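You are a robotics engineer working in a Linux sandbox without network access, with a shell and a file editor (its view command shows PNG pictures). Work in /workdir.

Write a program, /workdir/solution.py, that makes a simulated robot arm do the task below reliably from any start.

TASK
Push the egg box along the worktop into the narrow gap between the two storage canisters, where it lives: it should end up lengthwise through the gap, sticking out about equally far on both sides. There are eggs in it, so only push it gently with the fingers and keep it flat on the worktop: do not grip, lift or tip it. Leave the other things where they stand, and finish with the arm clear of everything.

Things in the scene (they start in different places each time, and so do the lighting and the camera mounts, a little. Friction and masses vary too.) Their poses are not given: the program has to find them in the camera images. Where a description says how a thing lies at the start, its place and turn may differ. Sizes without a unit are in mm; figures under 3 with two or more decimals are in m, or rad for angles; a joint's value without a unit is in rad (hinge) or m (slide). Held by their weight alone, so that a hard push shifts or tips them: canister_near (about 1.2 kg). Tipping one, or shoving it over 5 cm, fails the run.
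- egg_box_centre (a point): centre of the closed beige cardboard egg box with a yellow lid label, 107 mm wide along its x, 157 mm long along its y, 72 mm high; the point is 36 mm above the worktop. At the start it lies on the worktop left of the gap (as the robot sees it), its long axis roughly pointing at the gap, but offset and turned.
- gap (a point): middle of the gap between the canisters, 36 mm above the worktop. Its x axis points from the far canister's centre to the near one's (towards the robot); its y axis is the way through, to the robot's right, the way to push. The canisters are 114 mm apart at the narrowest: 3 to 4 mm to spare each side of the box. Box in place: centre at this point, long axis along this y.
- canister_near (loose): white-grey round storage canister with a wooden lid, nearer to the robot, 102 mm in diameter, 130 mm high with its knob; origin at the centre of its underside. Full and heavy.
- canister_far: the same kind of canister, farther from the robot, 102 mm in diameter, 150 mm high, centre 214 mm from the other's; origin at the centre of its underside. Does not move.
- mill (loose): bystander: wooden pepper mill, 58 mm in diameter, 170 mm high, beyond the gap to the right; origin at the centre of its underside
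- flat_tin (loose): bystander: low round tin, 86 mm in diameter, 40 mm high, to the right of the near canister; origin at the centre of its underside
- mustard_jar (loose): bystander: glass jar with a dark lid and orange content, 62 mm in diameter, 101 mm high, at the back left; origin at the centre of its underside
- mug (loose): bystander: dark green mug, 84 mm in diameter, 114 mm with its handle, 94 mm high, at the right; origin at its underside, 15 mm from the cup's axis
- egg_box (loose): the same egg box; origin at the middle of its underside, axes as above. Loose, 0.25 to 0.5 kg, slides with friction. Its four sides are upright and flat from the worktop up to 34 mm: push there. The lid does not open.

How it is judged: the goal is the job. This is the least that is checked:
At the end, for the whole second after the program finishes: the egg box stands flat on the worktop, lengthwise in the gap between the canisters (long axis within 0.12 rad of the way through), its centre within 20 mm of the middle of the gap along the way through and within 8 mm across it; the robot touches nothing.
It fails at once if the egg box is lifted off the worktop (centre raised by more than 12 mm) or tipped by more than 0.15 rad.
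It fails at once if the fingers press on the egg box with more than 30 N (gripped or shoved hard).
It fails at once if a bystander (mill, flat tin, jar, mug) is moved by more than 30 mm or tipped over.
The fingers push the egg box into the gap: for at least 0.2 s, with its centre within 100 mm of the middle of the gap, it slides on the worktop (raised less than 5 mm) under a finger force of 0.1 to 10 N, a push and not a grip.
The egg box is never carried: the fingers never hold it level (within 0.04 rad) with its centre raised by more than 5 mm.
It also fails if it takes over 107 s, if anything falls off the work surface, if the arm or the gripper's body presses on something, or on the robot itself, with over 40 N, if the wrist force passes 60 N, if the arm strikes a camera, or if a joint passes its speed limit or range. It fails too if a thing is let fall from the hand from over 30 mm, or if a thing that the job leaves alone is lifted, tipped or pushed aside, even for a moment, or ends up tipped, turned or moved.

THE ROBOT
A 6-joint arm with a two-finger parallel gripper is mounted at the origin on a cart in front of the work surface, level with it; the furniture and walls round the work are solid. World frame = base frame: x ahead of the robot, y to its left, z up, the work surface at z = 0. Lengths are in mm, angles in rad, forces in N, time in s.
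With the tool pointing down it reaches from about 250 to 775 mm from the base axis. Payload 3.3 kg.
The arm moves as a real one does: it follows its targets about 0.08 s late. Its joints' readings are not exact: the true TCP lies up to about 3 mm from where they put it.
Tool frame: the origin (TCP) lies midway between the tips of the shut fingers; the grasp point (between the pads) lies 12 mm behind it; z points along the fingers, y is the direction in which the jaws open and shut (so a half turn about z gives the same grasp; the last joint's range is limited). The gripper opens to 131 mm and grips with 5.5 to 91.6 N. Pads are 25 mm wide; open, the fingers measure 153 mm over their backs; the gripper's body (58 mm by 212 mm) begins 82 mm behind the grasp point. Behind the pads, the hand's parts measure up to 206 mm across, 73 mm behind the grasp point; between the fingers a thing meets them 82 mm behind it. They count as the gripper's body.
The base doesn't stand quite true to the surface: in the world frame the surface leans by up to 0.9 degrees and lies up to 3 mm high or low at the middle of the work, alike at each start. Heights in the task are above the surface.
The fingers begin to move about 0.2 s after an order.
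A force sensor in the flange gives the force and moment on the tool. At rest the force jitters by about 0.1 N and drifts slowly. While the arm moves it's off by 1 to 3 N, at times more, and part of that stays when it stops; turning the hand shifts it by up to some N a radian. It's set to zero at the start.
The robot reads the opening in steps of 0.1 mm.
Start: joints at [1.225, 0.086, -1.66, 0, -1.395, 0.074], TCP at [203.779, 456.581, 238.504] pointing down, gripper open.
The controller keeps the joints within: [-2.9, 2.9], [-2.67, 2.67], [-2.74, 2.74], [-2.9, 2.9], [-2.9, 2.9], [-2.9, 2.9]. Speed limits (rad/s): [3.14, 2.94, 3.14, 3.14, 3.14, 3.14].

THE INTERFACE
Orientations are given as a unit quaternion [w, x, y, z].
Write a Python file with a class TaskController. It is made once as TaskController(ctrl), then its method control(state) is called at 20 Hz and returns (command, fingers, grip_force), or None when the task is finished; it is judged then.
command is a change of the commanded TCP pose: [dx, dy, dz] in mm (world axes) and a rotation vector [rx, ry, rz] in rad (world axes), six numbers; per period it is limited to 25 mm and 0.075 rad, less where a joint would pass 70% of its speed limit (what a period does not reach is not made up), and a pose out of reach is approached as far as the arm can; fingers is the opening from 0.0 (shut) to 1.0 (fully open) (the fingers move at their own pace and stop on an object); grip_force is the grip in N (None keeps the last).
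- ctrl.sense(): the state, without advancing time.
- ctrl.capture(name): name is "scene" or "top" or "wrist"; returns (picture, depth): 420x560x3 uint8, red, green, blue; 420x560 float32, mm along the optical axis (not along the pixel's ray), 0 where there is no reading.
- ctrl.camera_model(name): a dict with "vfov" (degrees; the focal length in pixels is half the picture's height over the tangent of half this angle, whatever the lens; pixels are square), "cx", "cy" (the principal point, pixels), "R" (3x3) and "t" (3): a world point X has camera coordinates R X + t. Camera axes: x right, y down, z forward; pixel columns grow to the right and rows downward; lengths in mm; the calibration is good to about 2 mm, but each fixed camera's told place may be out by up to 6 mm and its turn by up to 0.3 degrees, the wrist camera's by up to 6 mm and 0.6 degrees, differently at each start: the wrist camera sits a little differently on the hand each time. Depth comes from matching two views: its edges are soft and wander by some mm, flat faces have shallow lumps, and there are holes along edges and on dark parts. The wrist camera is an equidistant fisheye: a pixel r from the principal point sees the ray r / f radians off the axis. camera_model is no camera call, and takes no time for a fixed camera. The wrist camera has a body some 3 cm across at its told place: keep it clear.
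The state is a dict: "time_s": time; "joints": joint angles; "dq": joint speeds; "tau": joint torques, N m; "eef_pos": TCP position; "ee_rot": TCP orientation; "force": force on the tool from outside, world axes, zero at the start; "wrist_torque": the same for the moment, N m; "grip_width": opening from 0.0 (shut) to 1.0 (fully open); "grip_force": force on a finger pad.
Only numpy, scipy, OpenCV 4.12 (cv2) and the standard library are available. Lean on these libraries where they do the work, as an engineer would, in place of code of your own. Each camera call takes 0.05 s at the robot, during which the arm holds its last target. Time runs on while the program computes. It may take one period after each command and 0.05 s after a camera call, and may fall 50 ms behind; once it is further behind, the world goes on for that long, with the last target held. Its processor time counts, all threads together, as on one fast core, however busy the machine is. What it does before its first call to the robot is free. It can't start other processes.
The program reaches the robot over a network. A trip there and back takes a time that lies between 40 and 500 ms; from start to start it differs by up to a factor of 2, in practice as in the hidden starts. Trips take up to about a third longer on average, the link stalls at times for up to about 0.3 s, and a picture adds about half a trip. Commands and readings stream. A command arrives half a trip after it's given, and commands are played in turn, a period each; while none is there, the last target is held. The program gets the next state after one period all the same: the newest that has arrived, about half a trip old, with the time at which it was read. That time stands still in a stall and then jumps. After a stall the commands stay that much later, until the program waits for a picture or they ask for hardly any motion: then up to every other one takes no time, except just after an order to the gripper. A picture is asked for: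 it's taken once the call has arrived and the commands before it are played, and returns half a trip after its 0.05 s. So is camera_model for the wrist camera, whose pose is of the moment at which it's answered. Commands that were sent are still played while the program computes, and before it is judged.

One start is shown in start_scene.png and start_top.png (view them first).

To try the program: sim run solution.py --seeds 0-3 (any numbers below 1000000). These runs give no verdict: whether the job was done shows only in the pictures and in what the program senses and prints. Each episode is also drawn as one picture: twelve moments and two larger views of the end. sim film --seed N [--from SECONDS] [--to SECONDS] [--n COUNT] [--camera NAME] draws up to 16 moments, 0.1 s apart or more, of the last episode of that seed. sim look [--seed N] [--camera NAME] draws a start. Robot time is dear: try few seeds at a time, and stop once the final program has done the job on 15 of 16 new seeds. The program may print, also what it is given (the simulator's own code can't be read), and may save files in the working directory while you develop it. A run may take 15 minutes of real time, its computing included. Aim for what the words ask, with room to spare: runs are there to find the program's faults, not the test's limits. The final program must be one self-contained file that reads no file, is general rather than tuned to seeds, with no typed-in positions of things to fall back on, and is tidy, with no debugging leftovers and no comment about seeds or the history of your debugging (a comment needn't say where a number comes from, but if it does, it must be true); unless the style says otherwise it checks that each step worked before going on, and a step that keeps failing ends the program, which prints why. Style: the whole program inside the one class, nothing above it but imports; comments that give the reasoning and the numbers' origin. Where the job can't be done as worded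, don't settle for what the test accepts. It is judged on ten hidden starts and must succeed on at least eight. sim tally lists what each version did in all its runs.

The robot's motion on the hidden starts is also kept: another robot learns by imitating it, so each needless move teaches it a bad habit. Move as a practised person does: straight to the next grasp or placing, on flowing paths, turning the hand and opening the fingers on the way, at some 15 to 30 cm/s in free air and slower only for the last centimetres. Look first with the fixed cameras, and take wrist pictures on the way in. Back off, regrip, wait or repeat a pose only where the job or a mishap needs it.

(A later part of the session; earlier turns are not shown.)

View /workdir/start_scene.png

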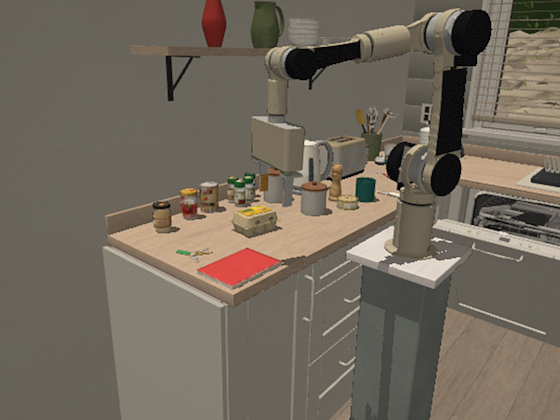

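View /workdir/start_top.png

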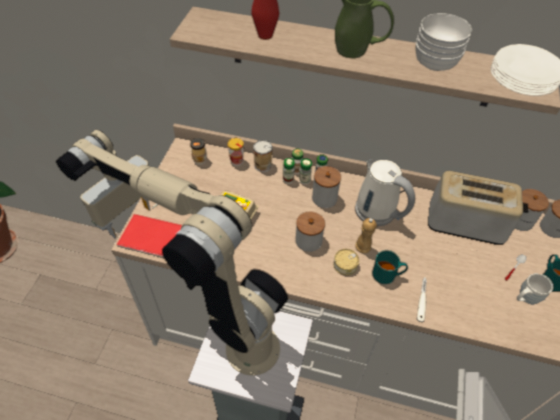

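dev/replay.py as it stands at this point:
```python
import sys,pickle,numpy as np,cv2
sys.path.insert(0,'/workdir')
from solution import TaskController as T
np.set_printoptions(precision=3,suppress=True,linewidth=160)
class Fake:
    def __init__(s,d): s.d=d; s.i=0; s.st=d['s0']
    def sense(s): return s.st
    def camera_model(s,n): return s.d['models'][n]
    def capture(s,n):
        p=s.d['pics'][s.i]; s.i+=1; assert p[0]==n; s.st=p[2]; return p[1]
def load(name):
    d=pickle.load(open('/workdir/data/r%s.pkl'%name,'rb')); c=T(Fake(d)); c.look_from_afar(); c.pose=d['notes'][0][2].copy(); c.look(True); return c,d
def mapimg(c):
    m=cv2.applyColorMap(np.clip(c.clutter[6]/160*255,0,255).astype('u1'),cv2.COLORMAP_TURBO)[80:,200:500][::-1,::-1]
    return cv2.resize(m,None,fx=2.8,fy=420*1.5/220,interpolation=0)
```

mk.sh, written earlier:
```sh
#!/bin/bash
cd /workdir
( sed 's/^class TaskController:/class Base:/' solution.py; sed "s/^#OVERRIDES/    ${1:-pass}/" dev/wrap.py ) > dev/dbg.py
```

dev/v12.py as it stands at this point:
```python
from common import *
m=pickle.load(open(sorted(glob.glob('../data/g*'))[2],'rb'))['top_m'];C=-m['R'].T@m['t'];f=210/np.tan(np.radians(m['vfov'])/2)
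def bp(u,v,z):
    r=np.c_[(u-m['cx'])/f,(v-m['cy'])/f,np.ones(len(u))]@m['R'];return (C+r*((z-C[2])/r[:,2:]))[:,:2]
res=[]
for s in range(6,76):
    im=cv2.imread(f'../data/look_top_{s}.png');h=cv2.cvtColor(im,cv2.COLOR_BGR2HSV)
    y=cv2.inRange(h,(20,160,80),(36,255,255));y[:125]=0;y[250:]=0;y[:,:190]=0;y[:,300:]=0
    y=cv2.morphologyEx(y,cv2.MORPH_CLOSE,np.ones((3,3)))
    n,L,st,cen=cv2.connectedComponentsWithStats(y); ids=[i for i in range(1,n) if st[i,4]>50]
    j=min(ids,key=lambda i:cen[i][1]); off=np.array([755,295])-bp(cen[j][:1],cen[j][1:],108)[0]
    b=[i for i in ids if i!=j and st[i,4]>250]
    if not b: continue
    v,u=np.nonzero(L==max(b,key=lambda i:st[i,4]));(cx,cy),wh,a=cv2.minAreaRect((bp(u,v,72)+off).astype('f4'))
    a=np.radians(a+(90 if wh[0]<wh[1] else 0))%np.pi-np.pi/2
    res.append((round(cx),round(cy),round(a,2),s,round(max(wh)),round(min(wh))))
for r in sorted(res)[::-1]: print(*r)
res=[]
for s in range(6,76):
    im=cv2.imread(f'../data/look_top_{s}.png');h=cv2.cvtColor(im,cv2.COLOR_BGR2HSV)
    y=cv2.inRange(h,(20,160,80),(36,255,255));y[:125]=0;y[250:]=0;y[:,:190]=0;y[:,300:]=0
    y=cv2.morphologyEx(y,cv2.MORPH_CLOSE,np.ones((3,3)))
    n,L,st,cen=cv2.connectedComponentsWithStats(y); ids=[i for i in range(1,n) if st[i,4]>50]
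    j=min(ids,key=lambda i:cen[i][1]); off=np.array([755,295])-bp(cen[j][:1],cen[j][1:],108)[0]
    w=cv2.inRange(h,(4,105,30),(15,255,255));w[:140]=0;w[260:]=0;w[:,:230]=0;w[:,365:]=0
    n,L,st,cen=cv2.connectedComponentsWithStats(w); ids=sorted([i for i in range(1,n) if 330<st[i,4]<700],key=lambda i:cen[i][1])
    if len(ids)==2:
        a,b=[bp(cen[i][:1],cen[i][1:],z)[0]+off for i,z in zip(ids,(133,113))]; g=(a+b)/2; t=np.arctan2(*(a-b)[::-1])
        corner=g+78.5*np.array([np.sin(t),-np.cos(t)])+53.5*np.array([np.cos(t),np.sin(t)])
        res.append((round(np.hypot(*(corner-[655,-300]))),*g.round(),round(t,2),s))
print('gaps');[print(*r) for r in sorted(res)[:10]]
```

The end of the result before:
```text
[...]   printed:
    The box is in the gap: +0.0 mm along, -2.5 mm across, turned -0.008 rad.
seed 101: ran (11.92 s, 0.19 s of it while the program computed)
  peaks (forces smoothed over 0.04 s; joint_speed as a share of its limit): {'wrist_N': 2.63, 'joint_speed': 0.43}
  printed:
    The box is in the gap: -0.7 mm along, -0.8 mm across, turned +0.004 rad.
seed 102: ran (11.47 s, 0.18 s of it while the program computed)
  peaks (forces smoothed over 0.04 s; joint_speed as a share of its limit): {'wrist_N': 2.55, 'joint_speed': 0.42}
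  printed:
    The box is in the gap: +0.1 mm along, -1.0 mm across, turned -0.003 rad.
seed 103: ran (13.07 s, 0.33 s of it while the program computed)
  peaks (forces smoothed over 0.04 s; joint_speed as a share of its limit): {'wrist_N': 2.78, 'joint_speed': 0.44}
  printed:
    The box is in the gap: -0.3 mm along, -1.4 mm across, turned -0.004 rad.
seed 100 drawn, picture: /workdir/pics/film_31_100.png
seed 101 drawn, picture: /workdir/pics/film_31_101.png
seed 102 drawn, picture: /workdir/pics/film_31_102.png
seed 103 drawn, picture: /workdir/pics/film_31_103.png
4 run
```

```bash
cd /workdir; sim run solution.py --seeds 104-109
```

View /workdir/pics/film_31_100.png

```text
seed 104: ran (13.06 s, 0.14 s of it while the program computed)
  peaks (forces smoothed over 0.04 s; joint_speed as a share of its limit): {'wrist_N': 2.71, 'joint_speed': 0.42}
  printed:
    The box is in the gap: -0.3 mm along, -1.6 mm across, turned +0.002 rad.
seed 105: ran (11.47 s, 0.21 s of it while the program computed)
  peaks (forces smoothed over 0.04 s; joint_speed as a share of its limit): {'wrist_N': 2.57, 'joint_speed': 0.42}
  printed:
    The box is in the gap: -0.4 mm along, -1.8 mm across, turned +0.000 rad.
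seed 106: ran (14.31 s, 0.22 s of it while the program computed)
  peaks (forces smoothed over 0.04 s; joint_speed as a share of its limit): {'wrist_N': 2.63, 'joint_speed': 0.46}
  printed:
    The box is in the gap: -0.2 mm along, -1.5 mm across, turned -0.003 rad.
seed 107: ran (11.81 s, 0.3 s of it while the program computed)
  peaks (forces smoothed over 0.04 s; joint_speed as a share of its limit): {'wrist_N': 2.59, 'joint_speed': 0.46}
  printed:
    The box is in the gap: -0.3 mm along, -0.4 mm across, turned +0.003 rad.
seed 108: ran (14.87 s, 0.09 s of it while the program computed)
  peaks (forces smoothed over 0.04 s; joint_speed as a share of its limit): {'wrist_N': 3.5, 'joint_speed': 0.54}
  printed:
    The box is in the gap: -0.2 mm along, -0.9 mm across, turned -0.010 rad.
seed 109: ran (12.88 s)
  peaks (forces smoothed over 0.04 s; joint_speed as a share of its limit): {'wrist_N': 3.28, 'joint_speed': 0.44}
  printed:
    The box is in the gap: +0.8 mm along, -1.0 mm across, turned -0.008 rad.
seed 104 drawn, picture: /workdir/pics/film_37_104.png
seed 105 drawn, picture: /workdir/pics/film_37_105.png
seed 106 drawn, picture: /workdir/pics/film_37_106.png
seed 107 drawn, picture: /workdir/pics/film_37_107.png
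seed 108 drawn, picture: /workdir/pics/film_37_108.png
seed 109 drawn, picture: /workdir/pics/film_37_109.png
6 run
```

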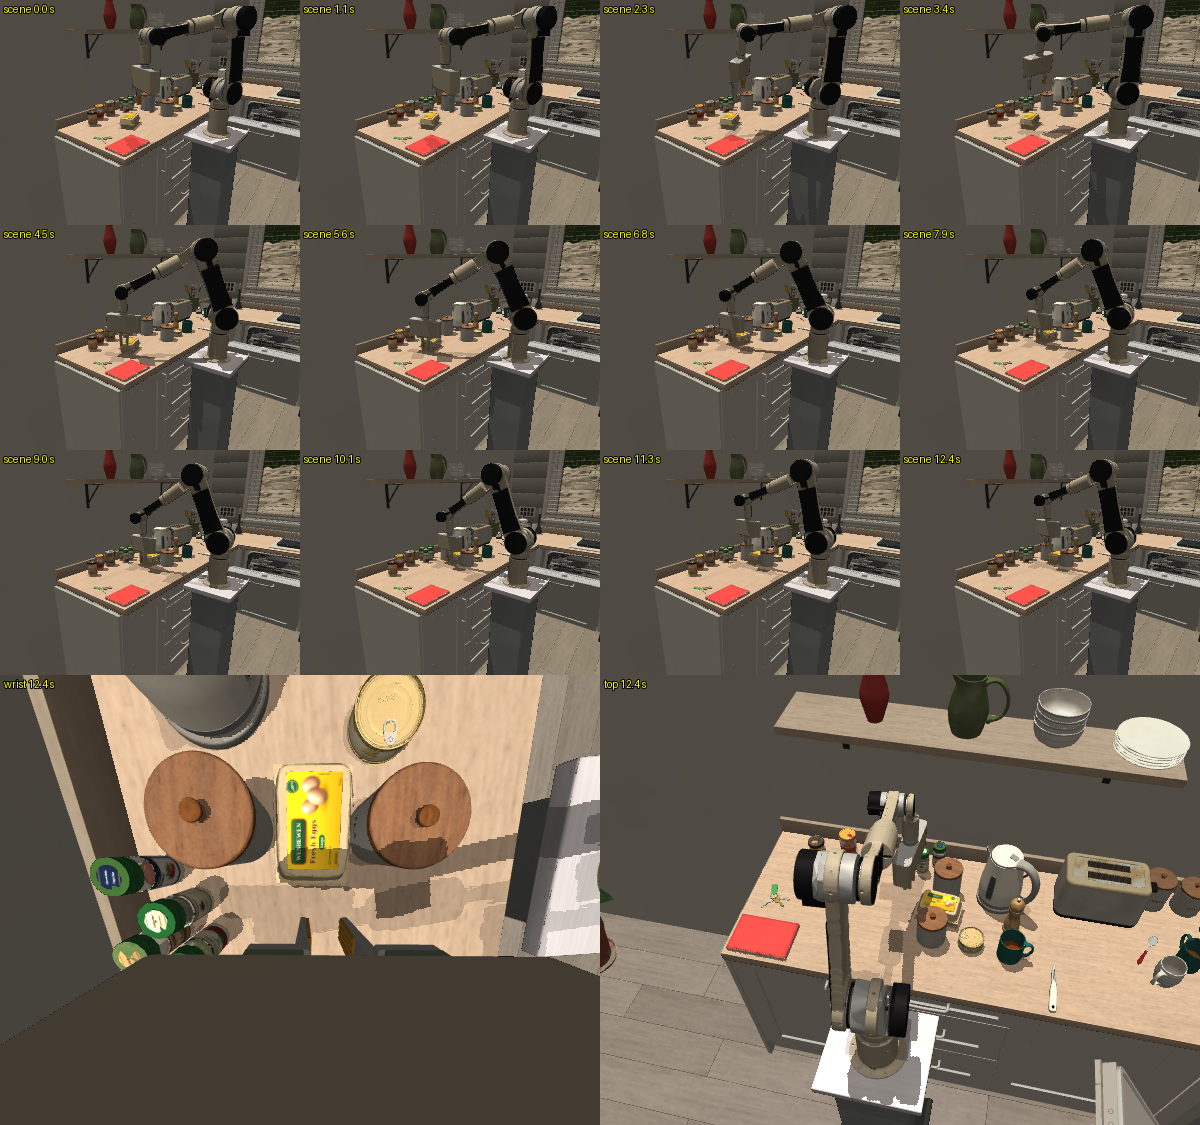

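```bash
cd /workdir; sim run solution.py --seeds 110-115; sim tally; python - <<'E'
import cv2,glob,numpy as np
t=[]
for s in range(100,116):
    im=cv2.imread(sorted(glob.glob(f'pics/film_*_{s}.png'))[-1])[675:975,60:540].copy(); cv2.putText(im,str(s),(5,290),0,.8,(255,255,255),2); t.append(im)
cv2.imwrite('dev/a.png',np.vstack([np.hstack(t[i:i+4]) for i in range(0,16,4)]))
E
sim film --seed 108 --from 3 --to 14.5 --n 16 --camera scene
```

View /workdir/dev/a.png

```text
seed 110: ran (12.46 s, 0.27 s of it while the program computed)
  peaks (forces smoothed over 0.04 s; joint_speed as a share of its limit): {'wrist_N': 2.6, 'joint_speed': 0.41}
  printed:
    The box is in the gap: +0.3 mm along, -0.3 mm across, turned -0.001 rad.
seed 111: ran (15.22 s, 0.26 s of it while the program computed)
  peaks (forces smoothed over 0.04 s; joint_speed as a share of its limit): {'wrist_N': 2.84, 'joint_speed': 0.54}
  printed:
    The box is in the gap: -0.9 mm along, -1.2 mm across, turned +0.004 rad.
seed 112: ran (10.78 s, 0.15 s of it while the program computed)
  peaks (forces smoothed over 0.04 s; joint_speed as a share of its limit): {'wrist_N': 2.17, 'joint_speed': 0.42}
  printed:
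    The box is in the gap: +0.2 mm along, -0.8 mm across, turned +0.008 rad.
seed 113: ran (13.27 s, 0.16 s of it while the program computed)
  peaks (forces smoothed over 0.04 s; joint_speed as a share of its limit): {'wrist_N': 2.77, 'joint_speed': 0.4}
  printed:
    The box is in the gap: +1.6 mm along, -1.5 mm across, turned -0.001 rad.
seed 114: ran (12.65 s, 0.12 s of it while the program computed)
  peaks (forces smoothed over 0.04 s; joint_speed as a share of its limit): {'wrist_N': 2.56, 'joint_speed': 0.42}
  printed:
    The box is in the gap: -0.4 mm along, -1.0 mm across, turned -0.002 rad.
seed 115: ran (4.08 s, 0.12 s of it while the program computed)
  peaks (forces smoothed over 0.04 s; joint_speed as a share of its limit): {'wrist_N': 2.03, 'joint_speed': 0.15}
  printed:
    Stopped: something beyond the gap stands in the box's place.
seed 110 drawn, picture: /workdir/pics/film_43_110.png
seed 111 drawn, picture: /workdir/pics/film_43_111.png
seed 112 drawn, picture: /workdir/pics/film_43_112.png
seed 113 drawn, picture: /workdir/pics/film_43_113.png
seed 114 drawn, picture: /workdir/pics/film_43_114.png
seed 115 drawn, picture: /workdir/pics/film_43_115.png
6 run
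versions 1-4: 12 runs
version 5, dev/fr.py: 1 runs, on seeds 9; peak wrist force 4 N, highest fall 0 mm, largest shift of a thing to be left alone 0 mm
version 6, dev/dbg.py: 2 runs, on seeds 2-3; peak wrist force 4 N, highest fall 0 mm, largest shift of a thing to be left alone 0 mm
version 7, dev/dbg.py: 4 runs, on seeds 20,48,73,75; peak wrist force 4 N, highest fall 0 mm, largest shift of a thing to be left alone 0 mm
version 8, dev/fr0.py: 1 runs, on seeds 18; peak wrist force 2 N, highest fall 0 mm, largest shift of a thing to be left alone 0 mm
version 9, dev/fr5.py: 1 runs, on seeds 16; peak wrist force 4 N, highest fall 0 mm, largest shift of a thing to be left alone 0 mm
version 10, dev/dbg.py: 1 runs, on seeds 73; peak wrist force 3 N, highest fall 0 mm, largest shift of a thing to be left alone 0 mm
version 11, dev/neg.py: 1 runs, on seeds 1; peak wrist force 3 N, highest fall 0 mm, largest shift of a thing to be left alone 0 mm
version 12, dev/slip.py: 1 runs, on seeds 3; peak wrist force 2 N, highest fall 0 mm, largest shift of a thing to be left alone 0 mm
version 13, dev/dbg.py: 1 runs, on seeds 9; peak wrist force 3 N, highest fall 0 mm, largest shift of a thing to be left alone 0 mm
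version 14, dev/slip.py: 1 runs, on seeds 48; peak wrist force 4 N, highest fall 0 mm, largest shift of a thing to be left alone 0 mm
version 15, dev/rec.py: 1 runs, on seeds 31; peak wrist force 3 N, highest fall 0 mm, largest shift of a thing to be left alone 0 mm
version 16, solution.py as it stands: 16 runs, on seeds 100-115; peak wrist force 4 N, highest fall 0 mm, largest shift of a thing to be left alone 0 mm
picture: /workdir/pics/part_0_108.png
```

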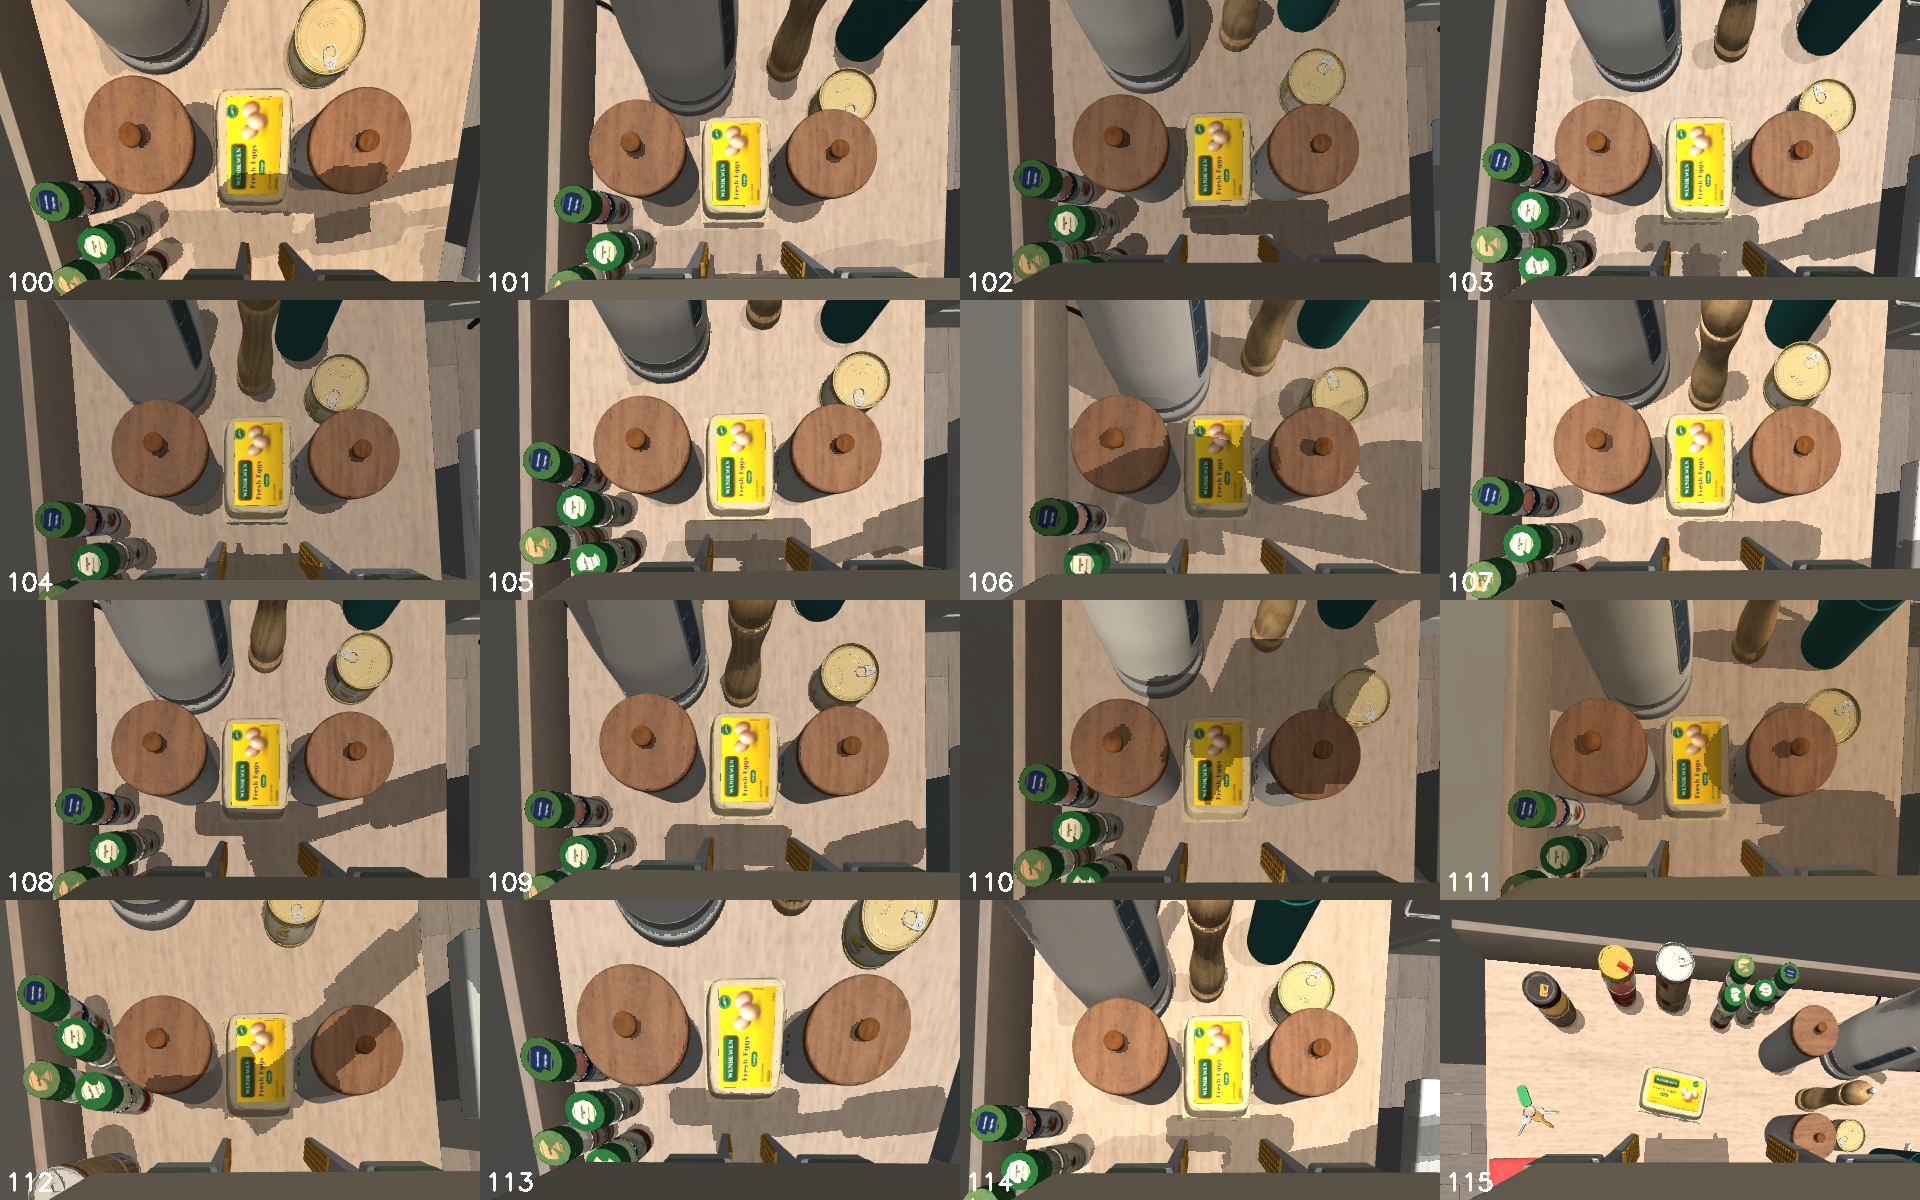

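```bash
cd /workdir; dev/mk.sh; sim run dev/dbg.py --seeds 115 | tee /tmp/o; n=$(grep -o 'file [0-9]*' /tmp/o | cut -d' ' -f2); cd dev; cat > v19.py <<'E'
from replay import *
from scipy.optimize import least_squares
keep=[]
T.find_home=lambda s,solid: keep.append(solid)
c,d=load(sys.argv[1]); p=keep[0]; q=c.turned(p[:,:2]-c.gap[:2],-c.gap[2])
k=(abs(q[:,1])<55.5)&(q[:,0]>45)&(q[:,0]<200)
for z in range(8,170,12):
    kk=k&(p[:,2]>=z)&(p[:,2]<z+12)
    if kk.sum()>5: print(z,kk.sum(),np.sort(q[kk,0])[[0,2,5]],np.percentile(q[kk,1],[2,50,98]))
print(c.gap,c.relative(c.gap,c.box))
img=np.zeros((800,800,3),'u1'); o=np.argsort(-p[:,2])
for (x,y),h in zip(q[o],p[o,2]): cv2.circle(img,(int(300+2*x),int(400-2*y)),1,cv2.applyColorMap(np.uint8([[h*1.25]]),cv2.COLORMAP_TURBO)[0,0].tolist(),-1)
cv2.rectangle(img,(300-157,400-107),(300+157,400+107),(255,255,255))
cv2.imwrite('a.png',np.hstack([img,cv2.resize(d['pics'][2][1][0][:320,240:,::-1],(800,800))]))
E
python v19.py $n
```

View /workdir/dev/a.png

View /workdir/pics/part_0_108.png

```text
seed 115: ran (4.08 s)
  peaks (forces smoothed over 0.04 s; joint_speed as a share of its limit): {'wrist_N': 2.03, 'joint_speed': 0.15}
  printed:
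    Stopped: something beyond the gap stands in the box's place.
    file 64462 force span low None
seed 115 drawn, picture: /workdir/pics/film_44_115.png
1 run
8 255 [46.69  46.924 47.518] [-44.342   2.285  54.571]
20 101 [45.428 46.349 46.689] [-37.615 -12.879  50.136]
32 151 [45.325 45.443 45.649] [-41.863 -14.594  53.536]
44 215 [46.348 46.53  46.933] [-44.197 -11.986  53.898]
56 231 [47.418 48.651 49.471] [-41.855 -13.728  53.746]
68 173 [52.257 52.795 53.219] [-37.464  -9.41   54.68 ]
80 87 [53.329 53.87  55.309] [-16.988  35.441  54.732]
92 110 [49.579 50.604 51.068] [-19.246  36.889  54.363]
104 156 [48.09  48.815 49.293] [-34.965  37.664  54.627]
116 197 [47.99  48.113 48.943] [-40.525  -9.114  53.888]
128 180 [48.617 49.475 49.724] [-42.801  -7.519  54.554]
140 284 [48.851 49.626 50.007] [-42.415 -16.812  52.332]
152 237 [54.309 55.025 55.706] [-38.597 -23.334  50.229]
164 14 [69.077 69.353 70.202] [-25.601 -21.912  53.69 ]
[539.052 -98.551  -1.5  ] [-284.096   12.831   -0.285]
```

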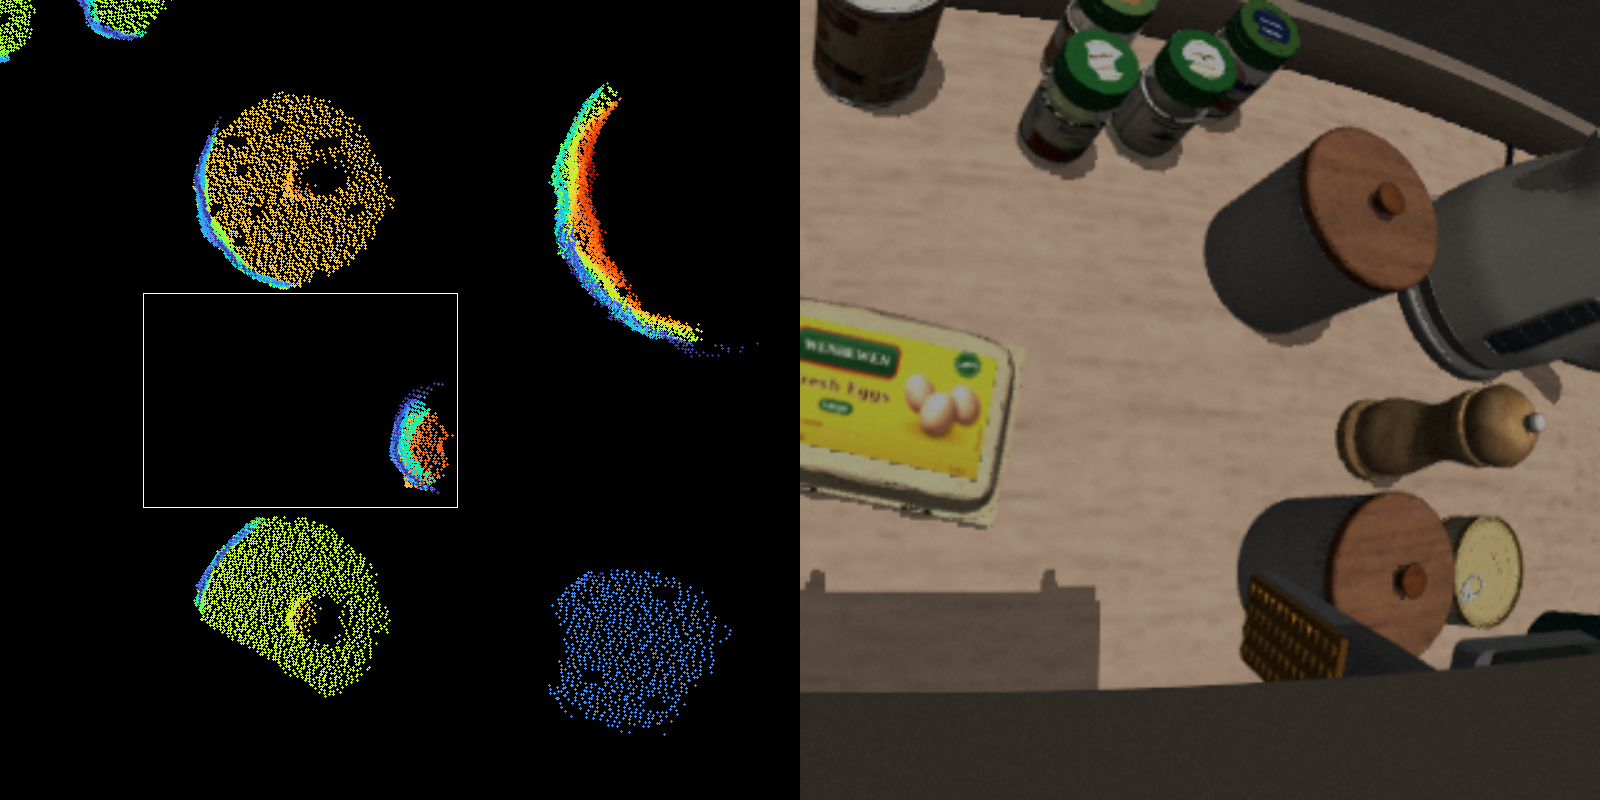

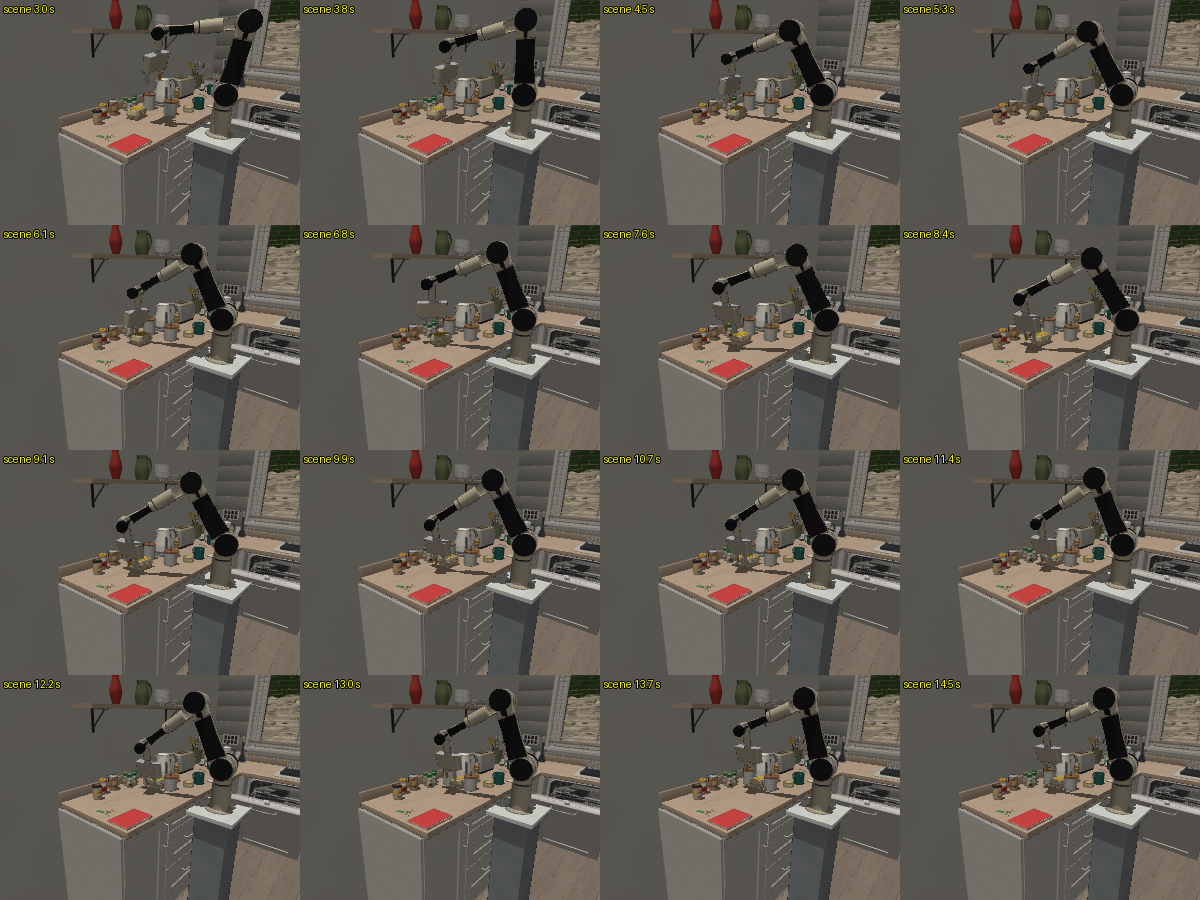

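```bash
cd /workdir; for s in 115 107 109; do p=$(sim look --seed $s --camera top | awk '{print $2}'); cp $p data/look_top_$s.png; done; cd dev; cat > v20.py <<'E'
exec(open('v12.py').read().split('res=[]')[0])
res=[];skip=[]
for s in list(range(6,76))+[115,107,109]:
    im=cv2.imread(f'../data/look_top_{s}.png');h=cv2.cvtColor(im,cv2.COLOR_BGR2HSV)
    w=cv2.inRange(h,(4,105,30),(15,255,255));w[:140]=0;w[260:]=0;w[:,:230]=0;w[:,365:]=0
    n,L,st,cen=cv2.connectedComponentsWithStats(w); ids=sorted([i for i in range(1,n) if 330<st[i,4]<700],key=lambda i:cen[i][1])
    k=cv2.inRange(h,(16,120,30),(21,255,255));k[:185]=0;k[270:]=0;k[:,:315]=0;k[:,420:]=0
    k=cv2.morphologyEx(k,cv2.MORPH_CLOSE,np.ones((5,3)))
    n2,L2,st2,c2=cv2.connectedComponentsWithStats(k); ms=[i for i in range(1,n2) if 25<st2[i,3]<48 and st2[i,2]<28 and st2[i,4]>200]
    if len(ids)!=2 or not ms: skip.append(s); continue
    a,b=[bp(cen[i][:1],cen[i][1:],z)[0] for i,z in zip(ids,(133,113))]; g=(a+b)/2; t=np.arctan2(*(a-b)[::-1])
    i=ms[0]; mill=bp(c2[i][:1],c2[i][1:],75)[0]-g; X=mill@[np.sin(t),-np.cos(t)];Y=mill@[np.cos(t),np.sin(t)]
    dy=max(abs(Y)-53.5,0); res.append((round(X-78.5-np.sqrt(29**2-dy**2)) if dy<29 else 999,round(X),round(Y),s))
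print(len(res),skip);[print(*r) for r in sorted(res)[:12]]
E
python v20.py
```

```text
46 [6, 8, 13, 15, 20, 21, 24, 25, 26, 34, 35, 36, 38, 40, 41, 42, 49, 54, 58, 61, 63, 66, 68, 69, 70, 71, 72]
-35 72 -19 115
27 135 -16 107
29 137 -33 59
33 141 2 109
44 152 -19 19
45 153 -47 74
49 157 -40 39
57 165 -50 44
60 150 -80 9
61 168 -51 46
62 167 -67 12
66 173 -25 10
```

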